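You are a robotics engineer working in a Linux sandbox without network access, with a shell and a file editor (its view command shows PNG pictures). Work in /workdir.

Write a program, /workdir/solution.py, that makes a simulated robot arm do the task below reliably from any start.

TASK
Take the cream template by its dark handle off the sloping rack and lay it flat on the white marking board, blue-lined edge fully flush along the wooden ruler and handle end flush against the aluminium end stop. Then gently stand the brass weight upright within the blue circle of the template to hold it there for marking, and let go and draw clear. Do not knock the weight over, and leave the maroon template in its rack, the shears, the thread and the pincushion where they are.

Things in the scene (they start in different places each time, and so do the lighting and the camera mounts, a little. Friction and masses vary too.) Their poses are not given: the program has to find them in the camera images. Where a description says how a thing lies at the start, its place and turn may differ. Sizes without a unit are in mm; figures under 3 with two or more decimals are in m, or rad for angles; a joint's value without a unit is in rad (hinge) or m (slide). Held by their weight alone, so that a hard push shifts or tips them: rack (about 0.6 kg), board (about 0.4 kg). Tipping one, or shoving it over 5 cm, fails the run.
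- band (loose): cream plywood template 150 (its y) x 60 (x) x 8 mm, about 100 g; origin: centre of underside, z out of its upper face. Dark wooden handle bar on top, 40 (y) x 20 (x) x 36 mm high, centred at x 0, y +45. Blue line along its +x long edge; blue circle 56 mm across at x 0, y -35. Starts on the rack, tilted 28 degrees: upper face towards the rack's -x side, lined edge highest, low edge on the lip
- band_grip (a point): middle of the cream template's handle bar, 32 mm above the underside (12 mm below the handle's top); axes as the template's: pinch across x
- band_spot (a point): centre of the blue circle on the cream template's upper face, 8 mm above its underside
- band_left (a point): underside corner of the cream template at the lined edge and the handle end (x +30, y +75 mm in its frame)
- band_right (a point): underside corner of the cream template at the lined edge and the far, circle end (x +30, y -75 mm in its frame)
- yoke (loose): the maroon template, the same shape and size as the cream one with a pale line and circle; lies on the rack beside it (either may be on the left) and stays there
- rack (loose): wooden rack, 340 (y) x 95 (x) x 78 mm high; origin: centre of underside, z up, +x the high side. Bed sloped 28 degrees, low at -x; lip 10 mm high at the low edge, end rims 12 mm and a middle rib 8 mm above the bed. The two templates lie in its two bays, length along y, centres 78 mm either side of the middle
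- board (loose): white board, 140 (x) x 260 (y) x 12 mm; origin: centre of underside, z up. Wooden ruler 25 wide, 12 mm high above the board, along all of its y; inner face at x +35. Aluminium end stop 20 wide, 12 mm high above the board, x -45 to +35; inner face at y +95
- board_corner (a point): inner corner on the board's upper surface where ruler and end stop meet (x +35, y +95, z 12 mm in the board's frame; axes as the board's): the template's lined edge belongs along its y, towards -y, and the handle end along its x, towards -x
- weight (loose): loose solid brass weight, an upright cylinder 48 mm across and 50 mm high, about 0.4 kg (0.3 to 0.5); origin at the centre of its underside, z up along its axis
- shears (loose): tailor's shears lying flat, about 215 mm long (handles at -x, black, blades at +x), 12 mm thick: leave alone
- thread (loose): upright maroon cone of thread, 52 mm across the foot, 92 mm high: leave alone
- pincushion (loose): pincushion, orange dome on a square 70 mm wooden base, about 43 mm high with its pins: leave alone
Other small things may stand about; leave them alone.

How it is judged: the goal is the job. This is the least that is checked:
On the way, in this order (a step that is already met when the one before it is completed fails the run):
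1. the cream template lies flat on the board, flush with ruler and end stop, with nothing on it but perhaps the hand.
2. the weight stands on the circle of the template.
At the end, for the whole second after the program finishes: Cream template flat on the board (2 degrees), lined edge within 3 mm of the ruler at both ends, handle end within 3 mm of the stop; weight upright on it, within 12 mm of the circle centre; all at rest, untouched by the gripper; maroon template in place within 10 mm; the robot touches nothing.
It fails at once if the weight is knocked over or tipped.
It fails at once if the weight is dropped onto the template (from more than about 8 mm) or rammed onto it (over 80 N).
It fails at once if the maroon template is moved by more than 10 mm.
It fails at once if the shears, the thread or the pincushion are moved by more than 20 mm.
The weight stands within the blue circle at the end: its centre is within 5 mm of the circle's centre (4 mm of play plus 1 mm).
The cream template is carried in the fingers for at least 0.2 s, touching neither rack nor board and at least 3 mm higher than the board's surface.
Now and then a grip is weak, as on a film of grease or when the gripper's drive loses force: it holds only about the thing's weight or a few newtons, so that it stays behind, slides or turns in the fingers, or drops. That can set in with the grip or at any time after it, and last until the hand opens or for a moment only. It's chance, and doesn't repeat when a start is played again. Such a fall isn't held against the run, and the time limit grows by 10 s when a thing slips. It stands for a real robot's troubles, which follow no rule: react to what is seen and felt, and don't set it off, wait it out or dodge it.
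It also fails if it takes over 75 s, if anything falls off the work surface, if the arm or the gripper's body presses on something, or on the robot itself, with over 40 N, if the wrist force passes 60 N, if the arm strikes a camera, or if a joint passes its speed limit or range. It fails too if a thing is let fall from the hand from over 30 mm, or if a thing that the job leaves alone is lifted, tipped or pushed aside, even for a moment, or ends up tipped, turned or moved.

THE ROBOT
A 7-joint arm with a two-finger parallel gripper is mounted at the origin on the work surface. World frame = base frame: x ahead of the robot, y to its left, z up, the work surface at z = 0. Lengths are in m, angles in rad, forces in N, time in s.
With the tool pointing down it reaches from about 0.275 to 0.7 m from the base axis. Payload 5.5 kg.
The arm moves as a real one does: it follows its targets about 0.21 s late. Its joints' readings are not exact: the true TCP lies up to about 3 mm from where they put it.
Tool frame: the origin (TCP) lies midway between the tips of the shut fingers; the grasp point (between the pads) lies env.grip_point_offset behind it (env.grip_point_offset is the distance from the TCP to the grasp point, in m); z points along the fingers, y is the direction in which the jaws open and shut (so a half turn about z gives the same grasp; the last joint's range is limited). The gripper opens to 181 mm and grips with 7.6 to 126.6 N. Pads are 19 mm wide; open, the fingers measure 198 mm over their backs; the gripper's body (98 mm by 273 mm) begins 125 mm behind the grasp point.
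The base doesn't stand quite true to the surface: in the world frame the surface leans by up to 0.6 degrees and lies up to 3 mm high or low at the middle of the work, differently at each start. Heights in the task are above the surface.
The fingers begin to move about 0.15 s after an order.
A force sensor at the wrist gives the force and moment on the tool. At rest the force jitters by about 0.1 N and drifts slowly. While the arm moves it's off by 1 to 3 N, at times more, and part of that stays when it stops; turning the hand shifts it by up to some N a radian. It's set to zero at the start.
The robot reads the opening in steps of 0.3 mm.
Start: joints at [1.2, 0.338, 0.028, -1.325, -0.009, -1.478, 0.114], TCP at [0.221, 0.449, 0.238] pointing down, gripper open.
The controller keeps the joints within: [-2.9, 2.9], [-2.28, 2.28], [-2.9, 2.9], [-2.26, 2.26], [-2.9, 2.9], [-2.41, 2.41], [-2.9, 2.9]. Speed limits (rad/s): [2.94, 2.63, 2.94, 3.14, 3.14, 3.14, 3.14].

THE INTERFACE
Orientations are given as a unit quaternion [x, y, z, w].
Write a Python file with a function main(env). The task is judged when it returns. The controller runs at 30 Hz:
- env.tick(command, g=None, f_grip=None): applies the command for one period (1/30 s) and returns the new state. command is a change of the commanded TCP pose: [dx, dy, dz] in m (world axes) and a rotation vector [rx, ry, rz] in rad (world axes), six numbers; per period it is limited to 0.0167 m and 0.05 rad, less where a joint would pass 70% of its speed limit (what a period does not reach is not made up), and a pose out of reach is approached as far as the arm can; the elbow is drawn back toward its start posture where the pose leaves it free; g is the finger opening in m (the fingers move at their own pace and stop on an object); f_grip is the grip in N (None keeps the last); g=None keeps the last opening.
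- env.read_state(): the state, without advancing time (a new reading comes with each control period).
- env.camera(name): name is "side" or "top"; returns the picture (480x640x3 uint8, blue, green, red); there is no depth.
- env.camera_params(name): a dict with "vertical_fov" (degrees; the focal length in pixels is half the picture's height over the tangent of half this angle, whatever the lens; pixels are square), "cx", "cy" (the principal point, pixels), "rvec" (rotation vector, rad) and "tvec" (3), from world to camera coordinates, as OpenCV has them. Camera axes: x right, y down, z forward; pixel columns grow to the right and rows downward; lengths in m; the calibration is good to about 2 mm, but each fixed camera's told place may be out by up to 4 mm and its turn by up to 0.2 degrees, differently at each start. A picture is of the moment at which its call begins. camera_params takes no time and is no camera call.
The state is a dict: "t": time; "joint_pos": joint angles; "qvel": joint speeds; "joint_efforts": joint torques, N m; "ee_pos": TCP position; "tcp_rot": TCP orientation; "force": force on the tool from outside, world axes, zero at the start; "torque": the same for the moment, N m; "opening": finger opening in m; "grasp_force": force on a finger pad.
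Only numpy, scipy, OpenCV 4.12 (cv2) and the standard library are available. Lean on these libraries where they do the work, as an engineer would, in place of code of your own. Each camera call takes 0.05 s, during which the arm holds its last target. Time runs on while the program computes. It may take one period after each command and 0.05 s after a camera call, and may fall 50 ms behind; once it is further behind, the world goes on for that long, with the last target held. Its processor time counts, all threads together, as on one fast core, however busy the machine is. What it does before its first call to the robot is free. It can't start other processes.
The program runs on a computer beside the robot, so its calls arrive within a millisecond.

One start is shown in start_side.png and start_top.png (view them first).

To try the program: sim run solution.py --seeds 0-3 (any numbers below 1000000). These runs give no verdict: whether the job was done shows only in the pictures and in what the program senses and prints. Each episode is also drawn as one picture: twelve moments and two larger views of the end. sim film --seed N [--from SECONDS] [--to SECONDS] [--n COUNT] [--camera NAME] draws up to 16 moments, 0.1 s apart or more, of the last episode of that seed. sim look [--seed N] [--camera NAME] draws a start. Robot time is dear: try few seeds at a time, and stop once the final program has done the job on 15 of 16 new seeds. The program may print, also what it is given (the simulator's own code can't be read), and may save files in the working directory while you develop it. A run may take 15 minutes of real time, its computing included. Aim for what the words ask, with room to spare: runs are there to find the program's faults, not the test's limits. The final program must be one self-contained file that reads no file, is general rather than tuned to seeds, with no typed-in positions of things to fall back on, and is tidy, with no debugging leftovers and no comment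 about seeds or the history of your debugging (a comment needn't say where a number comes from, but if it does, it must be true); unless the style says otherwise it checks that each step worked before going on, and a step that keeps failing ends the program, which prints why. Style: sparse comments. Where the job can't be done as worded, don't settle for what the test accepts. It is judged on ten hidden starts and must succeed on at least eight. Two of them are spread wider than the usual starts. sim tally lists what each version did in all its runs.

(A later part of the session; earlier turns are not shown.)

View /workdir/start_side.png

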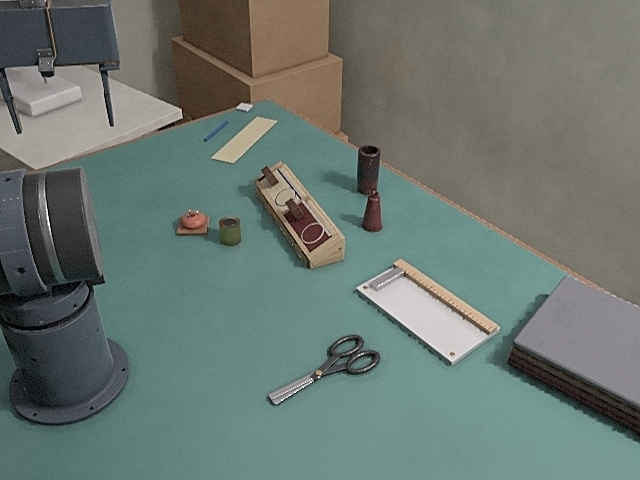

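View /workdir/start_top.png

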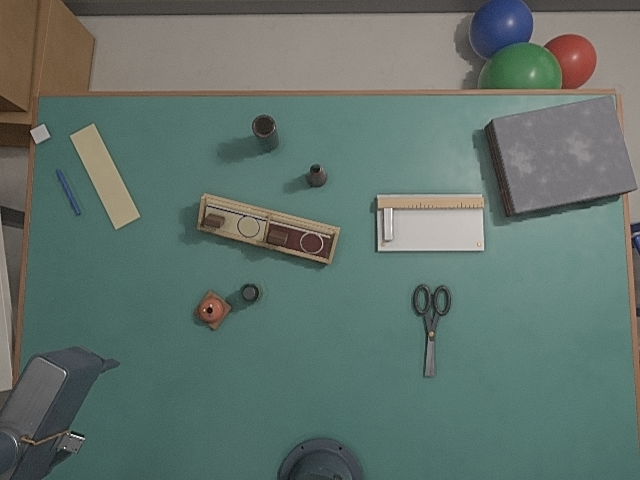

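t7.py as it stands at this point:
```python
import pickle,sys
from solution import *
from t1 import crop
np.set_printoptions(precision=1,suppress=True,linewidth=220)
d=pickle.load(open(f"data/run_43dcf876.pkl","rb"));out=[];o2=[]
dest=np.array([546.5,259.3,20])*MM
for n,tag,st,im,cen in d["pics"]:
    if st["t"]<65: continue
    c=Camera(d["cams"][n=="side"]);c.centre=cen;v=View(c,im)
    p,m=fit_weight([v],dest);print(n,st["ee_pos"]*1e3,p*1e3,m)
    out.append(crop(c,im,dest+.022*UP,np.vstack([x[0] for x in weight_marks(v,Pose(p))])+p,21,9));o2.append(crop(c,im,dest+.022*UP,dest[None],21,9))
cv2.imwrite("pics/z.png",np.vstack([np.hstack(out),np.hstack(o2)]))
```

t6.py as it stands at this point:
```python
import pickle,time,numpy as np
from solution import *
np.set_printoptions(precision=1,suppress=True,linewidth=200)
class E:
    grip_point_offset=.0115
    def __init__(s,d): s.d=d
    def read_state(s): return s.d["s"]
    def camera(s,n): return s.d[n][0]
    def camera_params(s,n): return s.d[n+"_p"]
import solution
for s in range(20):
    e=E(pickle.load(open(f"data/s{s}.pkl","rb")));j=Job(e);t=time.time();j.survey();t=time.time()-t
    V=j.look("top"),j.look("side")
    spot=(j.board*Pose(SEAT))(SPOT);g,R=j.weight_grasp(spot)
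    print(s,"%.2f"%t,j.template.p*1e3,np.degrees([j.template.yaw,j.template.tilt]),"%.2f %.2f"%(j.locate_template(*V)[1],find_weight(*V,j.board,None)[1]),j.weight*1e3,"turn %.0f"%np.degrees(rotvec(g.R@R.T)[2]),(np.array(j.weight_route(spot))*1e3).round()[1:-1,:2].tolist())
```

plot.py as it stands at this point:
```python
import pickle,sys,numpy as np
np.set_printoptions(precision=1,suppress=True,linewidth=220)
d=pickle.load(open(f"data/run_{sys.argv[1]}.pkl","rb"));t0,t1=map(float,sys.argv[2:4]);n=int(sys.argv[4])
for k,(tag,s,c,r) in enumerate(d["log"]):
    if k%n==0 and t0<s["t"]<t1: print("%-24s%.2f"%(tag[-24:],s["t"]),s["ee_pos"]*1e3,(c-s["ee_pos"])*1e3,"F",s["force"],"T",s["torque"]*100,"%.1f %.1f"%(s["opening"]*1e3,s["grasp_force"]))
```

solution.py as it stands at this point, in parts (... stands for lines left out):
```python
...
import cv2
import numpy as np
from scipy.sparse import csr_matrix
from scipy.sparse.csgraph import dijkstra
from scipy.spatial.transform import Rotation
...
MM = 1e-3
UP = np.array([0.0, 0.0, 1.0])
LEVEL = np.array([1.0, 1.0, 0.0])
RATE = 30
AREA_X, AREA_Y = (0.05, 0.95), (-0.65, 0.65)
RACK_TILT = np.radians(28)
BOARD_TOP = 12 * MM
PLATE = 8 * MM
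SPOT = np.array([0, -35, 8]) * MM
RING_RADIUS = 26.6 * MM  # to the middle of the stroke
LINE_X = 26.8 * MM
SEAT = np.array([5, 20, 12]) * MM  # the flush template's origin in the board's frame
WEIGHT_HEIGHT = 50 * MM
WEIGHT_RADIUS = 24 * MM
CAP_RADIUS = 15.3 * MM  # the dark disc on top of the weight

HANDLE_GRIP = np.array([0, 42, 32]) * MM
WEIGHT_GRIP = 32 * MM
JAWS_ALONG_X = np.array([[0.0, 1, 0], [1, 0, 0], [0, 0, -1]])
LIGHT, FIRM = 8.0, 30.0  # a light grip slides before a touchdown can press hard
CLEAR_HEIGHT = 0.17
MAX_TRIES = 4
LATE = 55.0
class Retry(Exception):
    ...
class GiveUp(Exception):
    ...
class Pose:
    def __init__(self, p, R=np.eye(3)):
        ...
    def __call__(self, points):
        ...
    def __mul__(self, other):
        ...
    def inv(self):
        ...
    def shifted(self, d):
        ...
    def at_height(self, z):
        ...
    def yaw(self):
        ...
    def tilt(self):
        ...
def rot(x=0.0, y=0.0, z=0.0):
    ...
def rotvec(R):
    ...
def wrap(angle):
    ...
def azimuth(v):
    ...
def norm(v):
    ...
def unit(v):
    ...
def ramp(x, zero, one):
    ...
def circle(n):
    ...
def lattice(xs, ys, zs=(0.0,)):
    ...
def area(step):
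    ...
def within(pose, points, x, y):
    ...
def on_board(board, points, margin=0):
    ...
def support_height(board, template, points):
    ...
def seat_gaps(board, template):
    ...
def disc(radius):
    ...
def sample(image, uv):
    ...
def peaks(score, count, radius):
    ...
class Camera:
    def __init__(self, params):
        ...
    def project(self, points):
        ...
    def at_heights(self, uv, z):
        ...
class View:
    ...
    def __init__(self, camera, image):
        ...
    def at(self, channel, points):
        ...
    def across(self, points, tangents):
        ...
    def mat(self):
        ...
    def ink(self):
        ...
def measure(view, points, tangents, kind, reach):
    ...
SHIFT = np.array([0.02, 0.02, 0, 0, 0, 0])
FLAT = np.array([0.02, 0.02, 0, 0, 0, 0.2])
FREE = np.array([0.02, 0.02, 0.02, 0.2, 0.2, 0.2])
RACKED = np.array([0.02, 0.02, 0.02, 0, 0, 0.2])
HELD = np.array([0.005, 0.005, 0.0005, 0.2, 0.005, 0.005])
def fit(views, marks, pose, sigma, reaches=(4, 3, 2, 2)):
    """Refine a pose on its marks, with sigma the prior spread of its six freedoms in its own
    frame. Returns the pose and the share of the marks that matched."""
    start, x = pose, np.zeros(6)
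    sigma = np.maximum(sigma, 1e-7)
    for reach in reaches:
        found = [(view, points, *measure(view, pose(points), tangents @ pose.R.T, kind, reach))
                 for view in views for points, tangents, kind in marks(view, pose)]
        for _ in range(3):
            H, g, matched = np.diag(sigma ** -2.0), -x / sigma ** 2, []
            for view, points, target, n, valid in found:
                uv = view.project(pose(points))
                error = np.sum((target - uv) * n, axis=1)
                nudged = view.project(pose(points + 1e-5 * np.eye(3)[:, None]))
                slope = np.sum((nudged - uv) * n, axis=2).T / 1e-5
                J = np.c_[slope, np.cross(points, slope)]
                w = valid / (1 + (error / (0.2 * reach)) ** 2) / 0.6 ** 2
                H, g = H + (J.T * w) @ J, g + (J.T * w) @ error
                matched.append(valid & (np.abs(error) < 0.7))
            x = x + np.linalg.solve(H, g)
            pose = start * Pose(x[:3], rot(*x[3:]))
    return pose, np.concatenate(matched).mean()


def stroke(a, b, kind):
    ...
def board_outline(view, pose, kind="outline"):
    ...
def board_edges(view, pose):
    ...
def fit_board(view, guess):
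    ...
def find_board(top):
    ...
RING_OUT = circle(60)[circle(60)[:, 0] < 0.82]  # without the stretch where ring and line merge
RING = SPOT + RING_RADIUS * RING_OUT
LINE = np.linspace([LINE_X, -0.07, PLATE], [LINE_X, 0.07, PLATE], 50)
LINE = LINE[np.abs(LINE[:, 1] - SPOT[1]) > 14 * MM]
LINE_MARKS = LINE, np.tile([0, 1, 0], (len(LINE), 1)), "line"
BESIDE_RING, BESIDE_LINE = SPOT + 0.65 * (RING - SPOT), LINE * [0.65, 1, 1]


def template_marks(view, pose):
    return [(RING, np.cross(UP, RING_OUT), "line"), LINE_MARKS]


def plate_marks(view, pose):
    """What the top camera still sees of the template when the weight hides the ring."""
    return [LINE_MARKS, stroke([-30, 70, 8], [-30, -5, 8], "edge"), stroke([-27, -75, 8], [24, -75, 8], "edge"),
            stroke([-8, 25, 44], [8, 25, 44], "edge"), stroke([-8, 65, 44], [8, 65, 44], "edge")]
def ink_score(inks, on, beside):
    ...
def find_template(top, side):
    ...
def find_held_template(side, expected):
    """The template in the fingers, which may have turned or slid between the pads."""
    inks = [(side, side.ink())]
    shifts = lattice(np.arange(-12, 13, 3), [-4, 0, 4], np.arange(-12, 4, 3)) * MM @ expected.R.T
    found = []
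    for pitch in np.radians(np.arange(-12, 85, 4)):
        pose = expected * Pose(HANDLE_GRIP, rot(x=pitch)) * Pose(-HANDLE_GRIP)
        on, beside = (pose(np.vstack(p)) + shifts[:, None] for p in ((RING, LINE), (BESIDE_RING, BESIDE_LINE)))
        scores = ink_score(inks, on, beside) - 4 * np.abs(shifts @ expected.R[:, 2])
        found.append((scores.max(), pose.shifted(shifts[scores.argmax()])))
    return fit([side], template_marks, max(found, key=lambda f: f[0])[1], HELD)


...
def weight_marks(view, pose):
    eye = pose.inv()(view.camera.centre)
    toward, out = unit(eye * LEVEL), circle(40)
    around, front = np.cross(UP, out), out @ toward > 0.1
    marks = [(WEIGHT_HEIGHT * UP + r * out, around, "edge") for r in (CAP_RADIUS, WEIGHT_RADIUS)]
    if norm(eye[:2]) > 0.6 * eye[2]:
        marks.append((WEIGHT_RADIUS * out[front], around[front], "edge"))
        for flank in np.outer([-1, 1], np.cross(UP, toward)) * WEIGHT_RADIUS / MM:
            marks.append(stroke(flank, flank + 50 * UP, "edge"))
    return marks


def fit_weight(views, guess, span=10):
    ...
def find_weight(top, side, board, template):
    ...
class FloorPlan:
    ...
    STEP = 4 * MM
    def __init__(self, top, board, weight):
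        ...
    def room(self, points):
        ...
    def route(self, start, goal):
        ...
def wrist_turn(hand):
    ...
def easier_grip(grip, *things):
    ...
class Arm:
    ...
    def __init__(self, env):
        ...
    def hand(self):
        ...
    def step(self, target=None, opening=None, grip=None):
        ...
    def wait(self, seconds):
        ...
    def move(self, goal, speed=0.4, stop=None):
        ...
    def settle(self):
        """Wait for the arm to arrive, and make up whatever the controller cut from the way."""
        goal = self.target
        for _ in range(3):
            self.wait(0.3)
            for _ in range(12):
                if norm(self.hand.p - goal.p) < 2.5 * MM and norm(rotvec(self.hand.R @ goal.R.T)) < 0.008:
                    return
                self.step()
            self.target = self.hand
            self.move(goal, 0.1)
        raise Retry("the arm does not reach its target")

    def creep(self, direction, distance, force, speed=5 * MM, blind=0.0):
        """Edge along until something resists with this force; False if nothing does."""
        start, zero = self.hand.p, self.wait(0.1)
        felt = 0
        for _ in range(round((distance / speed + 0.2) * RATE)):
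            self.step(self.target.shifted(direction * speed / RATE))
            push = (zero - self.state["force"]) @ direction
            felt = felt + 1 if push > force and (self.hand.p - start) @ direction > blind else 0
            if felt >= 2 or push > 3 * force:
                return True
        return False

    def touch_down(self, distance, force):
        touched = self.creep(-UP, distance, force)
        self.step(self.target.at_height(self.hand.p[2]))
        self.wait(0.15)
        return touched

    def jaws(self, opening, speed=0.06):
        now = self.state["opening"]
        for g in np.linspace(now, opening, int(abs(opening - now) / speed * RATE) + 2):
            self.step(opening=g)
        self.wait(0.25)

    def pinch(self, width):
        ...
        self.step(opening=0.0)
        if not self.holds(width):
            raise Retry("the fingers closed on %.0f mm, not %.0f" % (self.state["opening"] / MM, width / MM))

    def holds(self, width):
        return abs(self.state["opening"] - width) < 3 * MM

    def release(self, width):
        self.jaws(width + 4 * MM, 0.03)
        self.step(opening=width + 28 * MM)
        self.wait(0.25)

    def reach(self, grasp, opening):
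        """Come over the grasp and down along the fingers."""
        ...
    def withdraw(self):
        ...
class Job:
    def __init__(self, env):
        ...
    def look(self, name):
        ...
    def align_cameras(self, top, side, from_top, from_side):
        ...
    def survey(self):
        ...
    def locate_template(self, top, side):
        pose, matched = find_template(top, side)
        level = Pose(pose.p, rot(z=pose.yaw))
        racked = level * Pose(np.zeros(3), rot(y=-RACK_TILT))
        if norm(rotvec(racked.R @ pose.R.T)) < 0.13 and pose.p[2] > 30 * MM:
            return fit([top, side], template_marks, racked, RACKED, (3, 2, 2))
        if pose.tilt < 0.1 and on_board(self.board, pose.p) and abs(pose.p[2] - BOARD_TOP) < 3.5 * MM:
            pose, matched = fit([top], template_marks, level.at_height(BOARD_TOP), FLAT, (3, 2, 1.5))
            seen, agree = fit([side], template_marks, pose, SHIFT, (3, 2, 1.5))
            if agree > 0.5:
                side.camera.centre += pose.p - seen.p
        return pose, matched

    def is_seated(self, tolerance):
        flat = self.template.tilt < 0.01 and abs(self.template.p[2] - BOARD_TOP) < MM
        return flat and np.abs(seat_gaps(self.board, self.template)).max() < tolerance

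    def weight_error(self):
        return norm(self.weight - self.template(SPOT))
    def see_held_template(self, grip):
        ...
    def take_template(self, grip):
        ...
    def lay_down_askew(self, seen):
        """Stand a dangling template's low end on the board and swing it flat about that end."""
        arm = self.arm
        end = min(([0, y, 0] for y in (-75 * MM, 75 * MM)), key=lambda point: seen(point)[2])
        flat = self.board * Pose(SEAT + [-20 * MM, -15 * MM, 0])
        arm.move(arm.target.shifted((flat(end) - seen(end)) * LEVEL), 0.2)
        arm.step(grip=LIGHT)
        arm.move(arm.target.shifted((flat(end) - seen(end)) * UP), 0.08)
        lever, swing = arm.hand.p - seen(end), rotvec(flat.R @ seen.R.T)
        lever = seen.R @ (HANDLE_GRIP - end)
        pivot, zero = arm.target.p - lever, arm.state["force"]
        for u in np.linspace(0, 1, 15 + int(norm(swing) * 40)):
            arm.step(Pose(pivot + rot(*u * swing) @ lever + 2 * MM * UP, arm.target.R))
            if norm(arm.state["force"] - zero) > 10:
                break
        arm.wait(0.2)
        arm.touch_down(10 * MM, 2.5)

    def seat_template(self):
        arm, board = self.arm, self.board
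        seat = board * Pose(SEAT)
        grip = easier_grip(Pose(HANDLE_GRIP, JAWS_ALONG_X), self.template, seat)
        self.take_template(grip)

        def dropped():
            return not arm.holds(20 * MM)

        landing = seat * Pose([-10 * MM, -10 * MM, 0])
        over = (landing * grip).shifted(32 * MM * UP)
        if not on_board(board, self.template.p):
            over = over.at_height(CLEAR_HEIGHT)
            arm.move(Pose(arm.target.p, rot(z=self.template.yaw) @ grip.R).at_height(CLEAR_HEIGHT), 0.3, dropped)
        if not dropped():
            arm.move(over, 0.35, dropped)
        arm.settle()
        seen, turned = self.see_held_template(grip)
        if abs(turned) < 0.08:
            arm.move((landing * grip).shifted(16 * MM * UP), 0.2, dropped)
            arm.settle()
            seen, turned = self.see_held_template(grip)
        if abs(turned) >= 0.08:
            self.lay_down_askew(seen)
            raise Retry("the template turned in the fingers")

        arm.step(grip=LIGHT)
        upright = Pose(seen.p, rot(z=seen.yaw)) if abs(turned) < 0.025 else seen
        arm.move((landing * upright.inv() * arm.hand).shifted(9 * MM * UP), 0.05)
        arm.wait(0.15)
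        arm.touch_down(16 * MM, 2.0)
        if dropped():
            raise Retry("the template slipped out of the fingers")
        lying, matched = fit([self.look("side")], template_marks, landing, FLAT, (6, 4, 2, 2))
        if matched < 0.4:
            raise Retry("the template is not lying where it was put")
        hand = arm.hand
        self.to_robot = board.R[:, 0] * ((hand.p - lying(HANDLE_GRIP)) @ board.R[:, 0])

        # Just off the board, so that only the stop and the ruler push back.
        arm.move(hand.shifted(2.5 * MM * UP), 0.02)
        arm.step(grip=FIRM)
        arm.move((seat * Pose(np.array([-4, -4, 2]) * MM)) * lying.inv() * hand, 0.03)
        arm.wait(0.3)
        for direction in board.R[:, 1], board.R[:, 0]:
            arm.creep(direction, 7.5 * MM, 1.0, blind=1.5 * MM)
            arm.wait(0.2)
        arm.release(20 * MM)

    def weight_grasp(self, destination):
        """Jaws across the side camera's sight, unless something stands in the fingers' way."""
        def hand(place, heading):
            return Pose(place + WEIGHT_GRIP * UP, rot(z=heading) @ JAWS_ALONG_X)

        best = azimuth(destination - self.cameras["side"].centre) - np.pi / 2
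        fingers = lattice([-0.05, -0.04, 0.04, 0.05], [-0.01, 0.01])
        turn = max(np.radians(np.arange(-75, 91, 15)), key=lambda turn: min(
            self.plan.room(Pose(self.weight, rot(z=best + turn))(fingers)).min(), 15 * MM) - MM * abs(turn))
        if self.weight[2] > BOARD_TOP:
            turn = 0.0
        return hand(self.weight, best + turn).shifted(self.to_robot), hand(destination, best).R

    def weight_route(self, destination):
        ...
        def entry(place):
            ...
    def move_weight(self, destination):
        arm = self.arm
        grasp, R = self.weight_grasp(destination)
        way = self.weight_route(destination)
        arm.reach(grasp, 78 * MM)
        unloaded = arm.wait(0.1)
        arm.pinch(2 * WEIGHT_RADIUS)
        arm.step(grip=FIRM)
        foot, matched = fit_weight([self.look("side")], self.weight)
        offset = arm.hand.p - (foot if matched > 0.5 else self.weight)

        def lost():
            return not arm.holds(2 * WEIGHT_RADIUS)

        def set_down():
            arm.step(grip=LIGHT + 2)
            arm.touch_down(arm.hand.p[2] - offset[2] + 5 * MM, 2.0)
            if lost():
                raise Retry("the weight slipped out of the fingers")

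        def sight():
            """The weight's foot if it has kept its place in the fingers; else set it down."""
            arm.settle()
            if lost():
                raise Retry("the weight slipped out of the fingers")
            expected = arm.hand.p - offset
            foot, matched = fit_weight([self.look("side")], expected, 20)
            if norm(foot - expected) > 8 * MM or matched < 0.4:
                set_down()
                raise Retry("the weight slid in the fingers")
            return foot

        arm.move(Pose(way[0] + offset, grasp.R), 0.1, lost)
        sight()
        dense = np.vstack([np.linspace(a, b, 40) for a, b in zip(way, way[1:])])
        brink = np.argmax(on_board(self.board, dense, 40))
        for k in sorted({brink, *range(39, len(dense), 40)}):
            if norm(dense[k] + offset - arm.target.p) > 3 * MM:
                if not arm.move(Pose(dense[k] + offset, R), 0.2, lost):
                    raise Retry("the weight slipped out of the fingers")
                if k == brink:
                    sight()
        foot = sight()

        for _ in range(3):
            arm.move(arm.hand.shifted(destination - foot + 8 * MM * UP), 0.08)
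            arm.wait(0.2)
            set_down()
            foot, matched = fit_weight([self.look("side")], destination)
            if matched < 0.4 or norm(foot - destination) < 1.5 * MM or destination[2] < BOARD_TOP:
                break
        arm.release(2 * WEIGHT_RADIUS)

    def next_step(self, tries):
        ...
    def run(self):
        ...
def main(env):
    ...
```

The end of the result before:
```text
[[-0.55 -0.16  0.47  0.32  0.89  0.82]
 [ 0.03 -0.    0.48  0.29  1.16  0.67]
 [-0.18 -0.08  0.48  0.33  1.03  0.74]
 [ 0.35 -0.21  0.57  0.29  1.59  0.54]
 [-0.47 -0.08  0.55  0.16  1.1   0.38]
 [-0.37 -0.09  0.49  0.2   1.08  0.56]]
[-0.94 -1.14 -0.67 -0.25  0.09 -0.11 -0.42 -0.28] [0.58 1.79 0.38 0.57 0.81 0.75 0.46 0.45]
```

```bash
cd /workdir; cat > ed.py <<'E'
s=open("solution.py").read()
def rep(a,b):
    global s
    assert s.count(a)==1,(s.count(a),a)
    s=s.replace(a,b)
def between(a,b,new):
    global s
    i=s.index(a);j=s.index(b,i);s=s[:i]+new+s[j:]
def save(): open("solution.py","w").write(s)
E
python3 - <<'E'
from ed import *
rep("CAP_RADIUS = 15.3","CAP_RADIUS = 14.8")
rep("for r in (CAP_RADIUS, WEIGHT_RADIUS)]","for r in (CAP_RADIUS, WEIGHT_RADIUS - 0.4 * MM)]")
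rep('''        marks.append((WEIGHT_RADIUS * out[front], around[front], "edge"))
''','''        if pose.p[2] < BOARD_TOP + 3 * MM:  # higher up, the ring may pass for the foot
            marks.append((WEIGHT_RADIUS * out[front], around[front], "edge"))
''')
rep('''def template_marks(view, pose):
    return [(RING, np.cross(UP, RING_OUT), "line"), LINE_MARKS]
''','''def ring_marks(view, pose):
    """For the side camera near the ruler, whose dark face would pass for the line."""
    return [(RING, np.cross(UP, RING_OUT), "line")]


def template_marks(view, pose):
    return ring_marks(view, pose) + [LINE_MARKS]
''')
rep("max(found, key=lambda f: f[0])[1], HELD)","max(found, key=lambda f: f[0])[1], HELD, (2.5, 2, 1.5, 1.5))")
between("        if pose.tilt < 0.1 and on_board","    def is_seated",'''        if pose.tilt < 0.35 and on_board(self.board, pose.p):
            guess = level.shifted(pose(SPOT) - level(SPOT)).at_height(BOARD_TOP)
            flat, share = fit([top], template_marks, guess, FLAT, (3, 2, 1.5))
            seen, agree = fit([side], ring_marks, flat, SHIFT, (3, 2, 1.5))
            if min(share, agree) > 0.5 and norm(seen.p - flat.p) < 4 * MM:
                if seat_gaps(self.board, flat).min() > -1.5 * MM:
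                    side.camera.centre += flat.p - seen.p
                return flat, share
        if pose.tilt < 0.1 and pose.p[2] < 6 * MM:
            return fit([top, side], template_marks, level, RACKED, (3, 2, 2))
        return pose, matched

''')
import ed
ed.s=ed.s.replace("RACKED","FIXED_TILT")
between("    def creep(","    def jaws(",'''    def creep(self, direction, distance, force, blind=0.0, speed=5 * MM):
        """Edge along until something resists with this force; False if nothing does.
        Small forces count only after the blind stretch."""
        start, zero = self.hand.p, self.wait(0.1)
        felt = 0
        for _ in range(round((distance + 5 * MM) / speed * RATE)):
            self.step(self.target.shifted(direction * speed / RATE))
            push, gone = (zero - self.state["force"]) @ direction, (self.hand.p - start) @ direction
            felt = felt + 1 if push > force and gone > blind else 0
            if felt >= 2 or push > force + 3:
                return True
            if gone > distance:
                break
        return False

    def touch_down(self, distance):
        touched = self.creep(-UP, distance, 2.0)
        self.step(self.target.at_height(self.hand.p[2]))
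        self.wait(0.15)
        return touched

    def lift_off(self):
        """Friction in the joints keeps the arm pressing until it is told to rise several mm."""
        z = self.hand.p[2]
        for lead in np.linspace(5 * MM, 14 * MM, 30):
            self.step(self.target.at_height(z + lead))
            if self.hand.p[2] > z + 0.5 * MM:
                break

''')
rep("    def jaws(self, opening, speed=0.06):","    def jaws(self, opening, speed=0.06, drift=0.0):")
rep('''            self.step(opening=g)
        self.wait(0.25)''','''            self.step(self.target.shifted(drift / RATE), g)
        self.wait(0.25)''')
rep('''    def release(self, width):
        self.jaws(width + 4 * MM, 0.03)''','''    def release(self, width, drift=0.0):
        self.jaws(width + 4 * MM, 0.03, drift)''')
rep("arm.touch_down(10 * MM, 2.5)","arm.touch_down(10 * MM)")
rep("arm.touch_down(16 * MM, 2.0)","arm.touch_down(16 * MM)")
rep("offset[2] + 5 * MM, 2.0)","offset[2] + 5 * MM)")
rep("        lever, swing = arm.hand.p - seen(end), rotvec(flat.R @ seen.R.T)\n        lever = seen.R @ (HANDLE_GRIP - end)\n","        lever, swing = seen.R @ (HANDLE_GRIP - end), rotvec(flat.R @ seen.R.T)\n")
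rep('''template_marks, landing, FLAT, (6, 4, 2, 2))''','''ring_marks, landing, SHIFT, (5, 3, 2, 1.5))''')
between("        # Just off the board","    def weight_grasp",'''        # Just off the board, so that only the stop and the ruler push back.
        arm.lift_off()
        arm.step(Pose(hand.p + 2.5 * MM * UP, arm.target.R), grip=FIRM)
        arm.move(arm.target.shifted(seat([-4 * MM, -4 * MM, 0]) - lying.p), 0.03)
        arm.wait(0.5)
        for direction in board.R[:, 1], board.R[:, 0]:
            gap = (seat.p - lying.p + hand.p - arm.hand.p) @ direction
            arm.creep(direction, gap + 2.5 * MM, 0.8, blind=gap - 1.5 * MM)
        arm.release(20 * MM, drift=board.R @ LEVEL * 4 * MM)

''')
rep('''            arm.move(arm.hand.shifted(destination - foot + 8 * MM * UP), 0.08)
            arm.wait(0.2)
''','''            above = Pose(arm.hand.p + destination - foot + 7 * MM * UP, R)
            if foot[2] == destination[2]:
                arm.lift_off()
            arm.move(above, 0.08)
            arm.wait(0.15)
''')
rep("if foot[2] == destination[2]:","if attempt:")
rep("        for _ in range(3):\n            above","        for attempt in range(3):\n            above")
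ed.save()
E
python3 t7.py; python3 t6.py | awk '{print $1,$(NF-100>0?1:1),$0}' | cut -c1-100 | head -3
cat solution.py dbg_tail.py > dbg.py; time sim run dbg.py --seeds 0-3
```

```text
side [548.1 261.2  39.8] [543.  259.8  20. ] 0.85
side [547.  259.6  39.8] [541.9 258.3  20. ] 0.86
side [549.1 262.6  39.9] [544.1 261.5  20. ] 0.85
top [226.9 444.1 234.9] [544.9 261.9  20. ] 0.8375
side [224.8 445.4 235.9] [543.9 261.3  20. ] 0.78
0 0 0 0.49 [605.9 274.3  46.8] [15.1 28. ] 0.96 0.90 [ 485.2 -141.8    0. ] turn 0 [[485.0, -142.0],
1 1 1 0.48 [ 632.9 -192.4   44. ] [ 0.1 28. ] 0.78 0.83 [ 502.2 -143.2    0. ] turn 0 [[502.0, -143.
2 2 2 0.46 [624.1 174.8  47. ] [-1. 28.] 0.97 0.82 [483.2 -33.6   0. ] turn 0 [[483.0, -34.0], [466.
seed 0: ran (39.3 s, 0.85 s of it while the program computed)
  peaks (forces smoothed over 0.04 s; joint_speed as a share of its limit): {'wrist_N': 17.45, 'joint_speed': 0.64}
  printed:
      0.0 survey board [ 652.8 -168.1   -0. ] 5.6 tmpl [605.9 274.3  46.8] tilt 28.0 gaps [  24.2   -0.4 -428.2 -419.6] w [ 485. -142.    0.] err 405.6
      7.3 find_held_template [ 0.8  2.1 -2.9] [ 2.7  0.  -0.1] m 0.83
      10.9 find_held_template [ 1.9  0.7 -0. ] [ 2.2  0.1 -0.1] m 0.75
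      12.2 find_held_template [ 1.3  1.  -0. ] [ 2.2  0.  -0.1] m 0.80
      14.8 creep [-0. -0. -1.] True F [ 0.7 -5.3  2.3]
      17.9 creep [-0.1  1.  -0. ] True F [ 0.5 -5.2 -1.4]
      19.2 creep [1.  0.1 0. ] True F [-0.7 -5.3 -0.6]
      23.3 survey board [ 653.8 -165.5    0. ] 5.2 tmpl [ 657.  -145.7   12. ] tilt 0.0 gaps [-0.1  0.1  0.6  0.5] w [ 485.  -141.9    0. ] err 180.5
      28.7 weight [-0.1  1.9 -0. ] m 0.92
      29.6 weight [ 0.3  0.5 -0. ] m 0.90
      30.6 weight [-0.2 -0.5 -0. ] m 0.88
      32.3 weight [-1.3 -1.1 -0. ] m 0.91
      34.0 creep [-0. -0. -1.] True F [0.6 0.5 6.4]
      34.2 weight [-1. -1. -0.] m 0.92
      37.8 survey board [ 653.8 -165.5    0. ] 5.2 tmpl [ 657.1 -145.6   12. ] tilt 0.0 gaps [-0.2  0.1  0.5  0.4] w [ 659.6 -181.4   20. ] err 1.0
    Done: gaps at ruler and stop [-0.2  0.1  0.5  0.4] mm, weight 1.0 mm off centre
      key aeab2762 to_robot [-2.3 -0.2 -0. ]
seed 1: ran (37.43 s, 0.85 s of it while the program computed)
  peaks (forces smoothed over 0.04 s; joint_speed as a share of its limit): {'wrist_N': 16.31, 'joint_speed': 0.64}
  printed:
      0.0 survey board [538.5 274.6  -0. ] -2.1 tmpl [ 632.9 -192.4   44. ] tilt 28.0 gaps [-100.1 -105.9  482.2  484.4] w [ 502.2 -143.2    0. ] err 160.8
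      6.7 find_held_template [-4.  0. -0.] [ 0.3  0.  -0.1] m 0.90
      9.5 find_held_template [-5.8 -5.6 -0. ] [0.1 0.  0. ] m 0.80
      10.7 find_held_template [-2.8 -0.3 -3. ] [ 0.5 -0.  -0. ] m 0.90
      13.3 creep [-0. -0. -1.] True F [0.7 1.  4. ]
      16.6 creep [0. 1. 0.] True F [ 0.5 -0.5 -1. ]
      17.9 creep [ 1. -0.  0.] True F [-0.2  1.1 -0.7]
      20.6 survey board [539.8 277.8   0. ] -2.5 tmpl [546.5 296.2  12. ] tilt 0.0 gaps [-0.9 -0.8  1.3  1.3] w [ 502.1 -143.2    0. ] err 407.2
      25.9 weight [ 0.4  1.9 -0. ] m 0.82
      26.9 weight [ 0.2  0.3 -0. ] m 0.83
      28.8 weight [-1.  -1.3 -0. ] m 0.83
      30.6 weight [-2.1 -3.1 -0. ] m 0.89
      33.0 creep [-0. -0. -1.] True F [-1.5 -0.4  8. ]
      33.1 weight [ 0.8  0.3 -0. ] m 0.91
      36.0 survey board [539.9 277.8   0. ] -2.5 tmpl [546.5 295.6  12. ] tilt 0.0 gaps [-0.6 -1.   1.8  2. ] w [546.2 262.   20. ] err 1.8
    Done: gaps at ruler and stop [-0.6 -1.   1.8  2. ] mm, weight 1.8 mm off centre
      key 43dcf876 to_robot [ 3.2 -0.1  0. ]
seed 2: ran (42.75 s, 0.85 s of it while the program computed)
  peaks (forces smoothed over 0.04 s; joint_speed as a share of its limit): {'wrist_N': 19.59, 'joint_speed': 0.63}
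  printed:
      0.0 survey board [ 546.2 -271.     0. ] -11.4 tmpl [624.1 174.8  47. ] tilt 28.0 gaps [  33.8    6.9 -435.9 -426.5] w [483.5 -33.3   0. ] err 226.9
      5.9 find_held_template [ 3.2  0.3 -0. ] [ 1.3  0.  -0.1] m 0.93
      9.6 find_held_template [ 6.7  5.9 -3. ] [ 1.7  0.  -0. ] m 0.89
      10.8 find_held_template [ 6.3  5.6 -3. ] [ 1.8  0.  -0.1] m 0.90
      14.1 creep [-0. -0. -1.] True F [-0.1 -0.7  2.1]
      17.4 creep [ 0.2  1.  -0. ] True F [-0.1 -1.2 -1.7]
      18.7 creep [ 1.  -0.2  0. ] True F [-0.9  0.5 -0.9]
      22.3 survey board [ 547.5 -268.2    0. ] -12.0 tmpl [ 556.4 -250.3   12. ] tilt 0.0 gaps [-0.2  0.2  0.6  0.5] w [482.9 -33.9   0. ] err 259.9
      27.4 weight [-0.4  2.2  0. ] m 0.86
      28.4 weight [-0.2  0.1  0. ] m 0.86
      29.3 weight [ 0.5 -0.1  0. ] m 0.88
      31.9 weight [-0.2 -0.5  0. ] m 0.95
      34.5 creep [-0. -0. -1.] True F [-0.6  1.1  4.8]
      34.6 weight [-2.2 -1.9  0. ] m 0.96
      37.4 creep [-0. -0. -1.] True F [-0.7  1.5  4.8]
      37.5 weight [-0.2 -0.1  0. ] m 0.95
      41.3 survey board [ 547.5 -268.2    0. ] -12.0 tmpl [ 557.1 -248.1   12. ] tilt 0.0 gaps [-0.2 -0.3 -1.7 -1.7] w [ 549. -285.   20.] err 2.8
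    Done: gaps at ruler and stop [-0.2 -0.3 -1.7 -1.7] mm, weight 2.8 mm off centre
      key 74cfe384 to_robot [-3.6  0.7 -0. ]
seed 3: ran (55.73 s, 1.09 s of it while the program computed)
  peaks (forces smoothed over 0.04 s; joint_speed as a share of its limit): {'wrist_N': 16.36, 'joint_speed': 0.7}
  printed:
      0.0 survey board [547.7 257.1  -0. ] -8.6 tmpl [592.4 -71.5  45.8] tilt 28.0 gaps [ -44.5 -118.2  334.8  360.9] w [412.3 102.    0. ] err 285.8
      8.2 find_held_template [ 0.2  4.9 -8.6] [ 8.3  0.1 -0. ] m 0.85
    9.5 s, trying to seat the template: the template turned in the fingers as it was lifted
      12.6 survey board [547.7 257.1   0. ] -8.6 tmpl [593.  -72.3  45.8] tilt 28.0 gaps [ -45.2 -118.7  335.6  361.6] w [412.1 102.    0. ] err 286.8
      19.8 find_held_template [ 0.5  0.8 -0. ] [ 0.2  0.1 -0.1] m 0.88
      22.3 find_held_template [-2.7 -5.6 -0.1] [ 0.3  0.  -0.1] m 0.89
      23.5 find_held_template [-1.7 -4.5 -0. ] [ 0.1  0.  -0.1] m 0.64
      25.4 creep [-0. -0. -1.] True F [-1.3  0.2  4.5]
      29.0 creep [0.1 1.  0. ] True F [ 0.1 -1.1 -2. ]
      30.5 creep [ 1.  -0.1  0. ] True F [-0.9 -0.  -1.9]
      33.2 survey board [549.1 261.1   0. ] -9.2 tmpl [556.9 278.5  12. ] tilt 0.0 gaps [0.  0.  1.6 1.6] w [412.  102.1   0. ] err 199.8
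      39.2 weight [ 1.1 -2.  -0. ] m 0.89
      40.2 weight [-1.  -0.8 -0. ] m 0.81
      40.9 weight [-0.8 -0.5 -0. ] m 0.83
      42.8 weight [-2.8 -4.  -0. ] m 0.85
      44.9 creep [-0. -0. -1.] True F [-1.7  0.1  5.6]
      45.1 weight [ 3.8  3.9 -0. ] m 0.77
      48.1 creep [-0. -0. -1.] True F [-2.1  0.5  8.2]
      48.3 weight [ 0.1 -1.5 -0. ] m 0.79
      51.2 creep [-0. -0. -1.] True F [-0.9 -0.   0.9]
      51.4 weight [ 1.2  0.7 -0. ] m 0.81
      54.2 survey board [549.1 261.1   0. ] -9.2 tmpl [556.8 278.   12. ] tilt 0.0 gaps [ 0.1 -0.1  2.   2.1] w [553.1 245.2  20. ] err 2.5
    Done: gaps at ruler and stop [ 0.1 -0.1  2.   2.1] mm, weight 2.5 mm off centre
      key 7f739aa5 to_robot [ 0.1 -0.   0. ]
seed 0 drawn, picture: /workdir/pics/film_29_0.png
seed 1 drawn, picture: /workdir/pics/film_29_1.png
seed 2 drawn, picture: /workdir/pics/film_29_2.png
seed 3 drawn, picture: /workdir/pics/film_29_3.png
4 run

real	1m2.346s
user	0m0.023s
sys	0m0.004s
```

```bash
cd /workdir; python3 plot.py 7f739aa5 6.6 8.3 2; python3 plot.py 7f739aa5 26.6 31.2 3; cat > t9.py <<'E'
import pickle,sys
from solution import *
np.set_printoptions(precision=1,suppress=True,linewidth=220)
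rows=[]
for key in sys.argv[1:]:
    d=pickle.load(open(f"data/run_{key}.pkl","rb"));tops=[p for p in d["pics"] if p[0]=="top"][-2:];out=[]
    for n,tag,st,im,cen in tops:
        c=Camera(d["cams"][0]);c.centre=cen;v=View(c,im);b=find_board(v)[0]
        g=lattice(np.arange(60,-45,-.25),np.arange(122,-70,-.25),[20]).reshape(420,-1,3)*MM
        uv=c.project(b(g)).astype(np.float32);x=cv2.remap(im,uv,None,cv2.INTER_CUBIC)
        for px,py in((35,95),(35,-55),(-25,95),(-25,-55),(5,-15)): cv2.drawMarker(x,(int((122-py)*4),int((60-px)*4)),(0,0,255),0,14)
        out.append(x)
    rows.append(np.hstack(out))
cv2.imwrite("pics/z.png",np.vstack(rows))
E
python3 t9.py aeab2762 43dcf876 74cfe384 7f739aa5
```

View /workdir/pics/z.png

```text
pinch.jaws              6.62 [569.5 -33.9  64.2] [ 2.1 -0.5  1.4] F [-0.4  0.5  0.2] T [-28.1  75.    0.4] 45.2 0.0
pinch.jaws              6.69 [569.5 -33.9  64. ] [ 2.1 -0.6  1.5] F [-0.5  0.7 -0.1] T [-26.6  74.9   1.4] 41.5 0.0
pinch.jaws              6.76 [569.3 -34.1  63.8] [ 2.3 -0.3  1.7] F [-0.2  0.5  0.1] T [-28.9  75.2   0.7] 37.7 0.0
pinch.jaws              6.83 [569.2 -34.3  63.6] [ 2.4 -0.2  1.9] F [-0.6  0.1 -0.2] T [-28.7  75.1   0.4] 34.0 0.0
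pinch.jaws              6.89 [569.1 -34.3  63.5] [ 2.5 -0.1  2.1] F [-0.4  0.  -0.3] T [-28.3  75.    0.6] 30.3 0.0
pinch.jaws              6.96 [569.  -34.4  63.3] [ 2.6 -0.   2.2] F [-0.5  0.3  0. ] T [-28.4  75.    0.5] 26.2 0.0
jaws.wait               7.03 [568.9 -34.5  63.1] [ 2.7 -0.   2.4] F [-0.5 -0.1 -0.1] T [-29.1  75.    0.8] 22.4 0.0
jaws.wait               7.09 [568.7 -34.4  63. ] [ 2.9 -0.   2.6] F [-2.  -0.4  4.7] T [-13.2  45.6   0. ] 20.1 8.0
jaws.wait               7.16 [568.7 -34.5  62.9] [ 2.8 -0.   2.6] F [-5.9  0.3 11.9] T [41.3 52.6 28.1] 20.1 8.0
jaws.wait               7.22 [568.8 -34.4  62.9] [ 2.8 -0.   2.6] F [-6.3  0.4 15. ] T [54.  25.7 29.7] 20.1 8.1
t_template.take_template7.29 [568.9 -34.5  62.9] [2.6 0.  2.6] F [-5.9  1.1 11.9] T [71.1 21.3 38. ] 20.1 30.0
take_template.move      7.36 [569.1 -34.5  62.9] [ 2.3 -0.   3. ] F [-5.8  0.8 11.4] T [56.2 27.3 28.6] 20.1 30.0
take_template.move      7.42 [569.1 -34.5  62.9] [ 1.6 -0.3  4.9] F [-5.1  1.4  9.3] T [58.1 37.8 34.5] 20.1 30.0
take_template.move      7.49 [568.9 -34.7  63.1] [ 0.7 -0.5  8. ] F [-0.2  2.2 -0.9] T [24.4 74.9 45.5] 19.7 29.9
take_template.move      7.56 [568.8 -35.4  64.3] [-1.  -0.5 11.6] F [ 0.3 -0.1 -2.5] T [-13.5 100.5  12.6] 19.7 29.9
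take_template.move      7.62 [567.6 -34.8  66.8] [-2.1 -2.  15.4] F [ 0.6  0.7 -2.3] T [-28.4  88.5   2.1] 19.7 29.9
take_template.move      7.69 [565.4 -34.6  70.8] [-1.9 -2.9 17. ] F [-0.6  0.  -2.5] T [-27.6  93.2   2.7] 19.7 29.9
take_template.move      7.76 [562.7 -35.9  76. ] [-0.7 -2.1 15.9] F [-1.1 -0.1 -1.7] T [-30.8  92.2   0.7] 19.7 29.9
take_template.move      7.83 [560.1 -37.5  81.3] [ 0.9 -0.8 13.1] F [-1.  -1.5 -0.8] T [-33.9  91.9  -0.7] 19.7 29.9
take_template.wait      7.89 [558.  -38.4  85.8] [ 2.7 -0.1  9.8] F [-1.  -1.1  0.5] T [-39.8  90.3  -4.4] 20.1 9.7
take_template.wait      7.96 [557.  -38.5  89.1] [ 3.7 -0.   6.4] F [-1.3  0.3 -1. ] T [-28.6  99.    2.8] 19.7 30.0
take_template.wait      8.03 [557.5 -38.5  91.6] [ 3.2 -0.1  4. ] F [-0.9 -0.  -0.5] T [-31.8  89.1   0.2] 19.7 30.0
take_template.wait      8.09 [557.8 -38.3  92.7] [ 2.8 -0.2  2.9] F [-0.2  0.1 -1.1] T [-31.   89.2   1.1] 19.7 30.0
take_template.wait      8.16 [557.7 -38.3  92.9] [ 2.9 -0.2  2.7] F [-0.7 -0.1 -1.7] T [-32.   92.9   0.5] 19.7 30.0
take_template.move      8.28 [557.5 -38.4  92.9] [ 3.1 -0.2  2.7] F [-0.7  0.  -1.6] T [-32.4  93.2   0.2] 20.1 8.0
seat_template.wait      26.63 [555.  315.   36.4] [2.6 0.6 0.7] F [ 0.4  0.4 -1.6] T [ 7.9 -8.   0.2] 19.7 29.8
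seat_template.wait      26.73 [555.5 315.2  35.5] [2.1 0.4 1.7] F [-0.2 -0.3 -1.4] T [ 3.3 -2.5  0. ] 19.7 29.8
seat_template.wait      26.83 [555.5 315.   35. ] [2.1 0.6 2.2] F [-0.1 -0.  -1.6] T [ 2.6 -0.7  0.5] 19.7 29.8
seat_template.wait      26.93 [555.6 315.   35.1] [2.  0.6 2.1] F [-0.  -0.1 -1.7] T [ 2.  -1.8  0.5] 19.7 29.8
seat_template.wait      27.03 [555.7 315.1  35.2] [1.9 0.5 2. ] F [-0.  -0.2 -1.5] T [ 2.9 -1.8  0.2] 19.7 29.8
creep.wait              27.13 [555.7 315.1  35.1] [1.9 0.5 2. ] F [-0.2 -0.2 -1.5] T [ 3.2 -1.5  0.6] 19.7 29.8
g.creep                 27.23 [555.7 315.1  35.1] [1.9 0.7 2.1] F [-0.1 -0.2 -1.6] T [ 2.8 -1.8  0.1] 19.7 29.9
g.creep                 27.33 [555.7 315.1  35.1] [2.  1.1 2.1] F [-0.1 -0.2 -1.6] T [ 2.4 -2.   0.4] 19.7 29.8
g.creep                 27.43 [555.5 315.3  35.1] [2.3 1.5 2.1] F [-0.6 -0.5 -2.1] T [-1.2  3.1  0.3] 19.7 29.8
g.creep                 27.53 [556.  316.   35.5] [1.9 1.2 1.6] F [-0.2 -0.1 -2.1] T [ 3.4 -3.1  0.3] 19.7 29.9
g.creep                 27.63 [556.3 316.5  35.8] [1.6 1.2 1.4] F [ 0.1 -0.2 -1.8] T [ 2.5 -1.8 -0. ] 19.7 29.8
g.creep                 27.73 [556.2 316.8  35.5] [1.8 1.4 1.7] F [-0.  -0.3 -1.6] T [ 2.2 -1.1 -0.3] 19.7 29.9
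g.creep                 27.83 [556.2 317.1  35.2] [1.9 1.6 2. ] F [-0.2 -0.3 -1.8] T [ 2.2 -1.8 -0.2] 19.7 29.8
g.creep                 27.93 [556.3 317.5  35.1] [1.9 1.7 2. ] F [ 0.3 -0.2 -1.9] T [ 2.9 -1.9 -0.7] 19.7 29.8
g.creep                 28.03 [556.4 318.   35.2] [1.8 1.8 1.9] F [-0.3 -0.2 -1.8] T [ 2.4 -2.1  0.1] 19.7 29.8
g.creep                 28.13 [556.6 318.4  35.2] [1.7 1.8 1.9] F [-0.1 -0.3 -1.9] T [ 3.  -1.7  0.4] 19.7 29.8
g.creep                 28.23 [556.7 318.7  35.2] [1.7 2.  1.9] F [-0.2 -0.5 -1.9] T [ 2.5 -1.9 -0.7] 19.7 29.9
g.creep                 28.33 [556.8 319.1  35.2] [1.6 2.1 1.9] F [-0.2 -0.2 -1.4] T [ 2.6 -1.8  0.2] 19.7 29.9
g.creep                 28.43 [557.  319.5  35.2] [1.6 2.2 1.9] F [ 0.1 -0.2 -1.6] T [ 2.4 -1.8  0.5] 19.7 29.8
g.creep                 28.53 [557.1 319.9  35.2] [1.5 2.3 1.9] F [-0.1 -0.1 -1.7] T [ 3.1 -1.8  0.1] 19.7 29.8
g.creep                 28.63 [557.3 320.3  35.2] [1.4 2.4 1.9] F [-0.1 -0.2 -1.9] T [ 2.8 -1.6 -0.4] 19.7 29.8
g.creep                 28.73 [557.4 320.7  35.2] [1.4 2.5 1.9] F [ 0.2 -0.3 -1.6] T [ 0.9 -2.8  0.4] 19.7 29.8
g.creep                 28.83 [557.2 321.5  35.2] [1.6 2.2 1.9] F [-0.4 -1.1 -1.8] T [-32.1  -2.1   3.1] 19.7 29.8
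g.creep                 28.93 [557.1 322.2  35.2] [1.8 2.  1.9] F [-0.2 -1.1 -1.9] T [-25.3  -3.1   2.4] 19.7 29.8
creep.wait              29.03 [557.  323.   35.2] [1.9 1.5 1.9] F [-0.  -1.2 -1.6] T [-24.9  -2.7   2.1] 19.7 29.8
g.creep                 29.13 [557.  323.6  35.2] [2.1 0.9 2. ] F [-0.1 -0.9 -1.5] T [-23.5  -2.5   2.1] 19.7 29.8
g.creep                 29.23 [557.1 323.9  35.2] [2.5 0.5 1.9] F [-0.2 -0.9 -1.7] T [-23.6  -0.1   2.7] 19.7 29.9
g.creep                 29.33 [557.2 324.2  35.3] [2.9 0.1 1.9] F [-0.3 -1.2 -1.3] T [-22.8   1.7   2.4] 19.7 29.8
g.creep                 29.43 [557.4 324.6  35.3] [ 3.2 -0.4  1.9] F [-0.  -0.8 -1.2] T [-23.8   2.9   1.9] 19.7 29.8
g.creep                 29.53 [557.6 325.   35.2] [ 3.5 -0.8  1.9] F [-0.6 -1.  -1.3] T [-25.2   7.1  -1. ] 19.7 29.8
g.creep                 29.63 [557.9 325.4  35.2] [ 3.7 -1.3  2. ] F [-0.2 -0.8 -1.7] T [-24.5   8.2  -1.6] 19.7 29.8
g.creep                 29.73 [558.2 325.5  35.2] [ 3.9 -1.5  2. ] F [-0.3 -0.2 -1.5] T [-12.8   5.4  -0.8] 19.7 29.8
g.creep                 29.83 [559.1 325.1  35.2] [ 3.4 -1.2  1.9] F [ 0.1  0.1 -1.7] T [ 3.6 -2.  -0.2] 19.7 29.8
g.creep                 29.93 [560.  324.3  35.3] [ 3.1 -0.5  1.9] F [ 0.4 -0.2 -1.1] T [ 2.5 -2.1  0.2] 19.7 29.8
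g.creep                 30.03 [560.7 323.8  35.2] [2.9 0.  1.9] F [ 0.2  0.3 -1.1] T [ 2.2 -2.4  0. ] 19.7 29.9
g.creep                 30.13 [561.3 323.5  35.2] [2.8 0.2 1.9] F [ 0.2 -0.  -1.3] T [ 3.  -1.9  0.5] 19.7 29.8
g.creep                 30.23 [561.8 323.3  35.2] [2.7 0.3 1.9] F [-0.3 -0.1 -1.1] T [ 3.4 -1.5  0. ] 19.7 29.8
g.creep                 30.33 [562.3 323.2  35.2] [2.7 0.4 1.9] F [-0.3 -0.3 -1.6] T [ 3.  -1.8 -0.5] 19.7 29.8
g.creep                 30.43 [562.8 323.1  35.2] [2.7 0.4 1.9] F [-0.5 -0.3 -1.4] T [ 5.4 21.3  2. ] 19.7 29.8
release.jaws            30.53 [563.1 323.1  35.2] [2.9 0.4 2. ] F [-1.  -0.2 -1.5] T [ 4.7 23.1 -1. ] 19.7 29.8
release.jaws            30.63 [563.6 323.   35.2] [2.9 0.7 2. ] F [-1.  -0.2 -1.3] T [ 2.7 27.2 -5.1] 19.7 29.9
jaws.wait               30.73 [564.3 323.1  35.2] [2.7 1.  1.9] F [-0.4 -0.3 -0.3] T [-3.4 13.7  0.2] 20.7 0.3
jaws.wait               30.83 [564.9 323.4  35.3] [2.1 0.7 1.9] F [-0.2  0.2  0.2] T [ 0.3 -1.1 -0.1] 22.8 0.0
jaws.wait               30.93 [565.1 323.5  35.3] [1.9 0.6 1.9] F [-0.2  0.1 -0.1] T [-0.2 -0.7  0.2] 23.8 0.0
release.wait            31.03 [565.1 323.5  35.2] [1.9 0.5 1.9] F [-0.3  0.2  0. ] T [-0.5 -0.2 -0.2] 24.1 0.0
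release.wait            31.13 [565.1 323.6  35.2] [1.9 0.5 1.9] F [-0.2  0.   0. ] T [ 0.  -0.2 -0.3] 24.8 0.0
```

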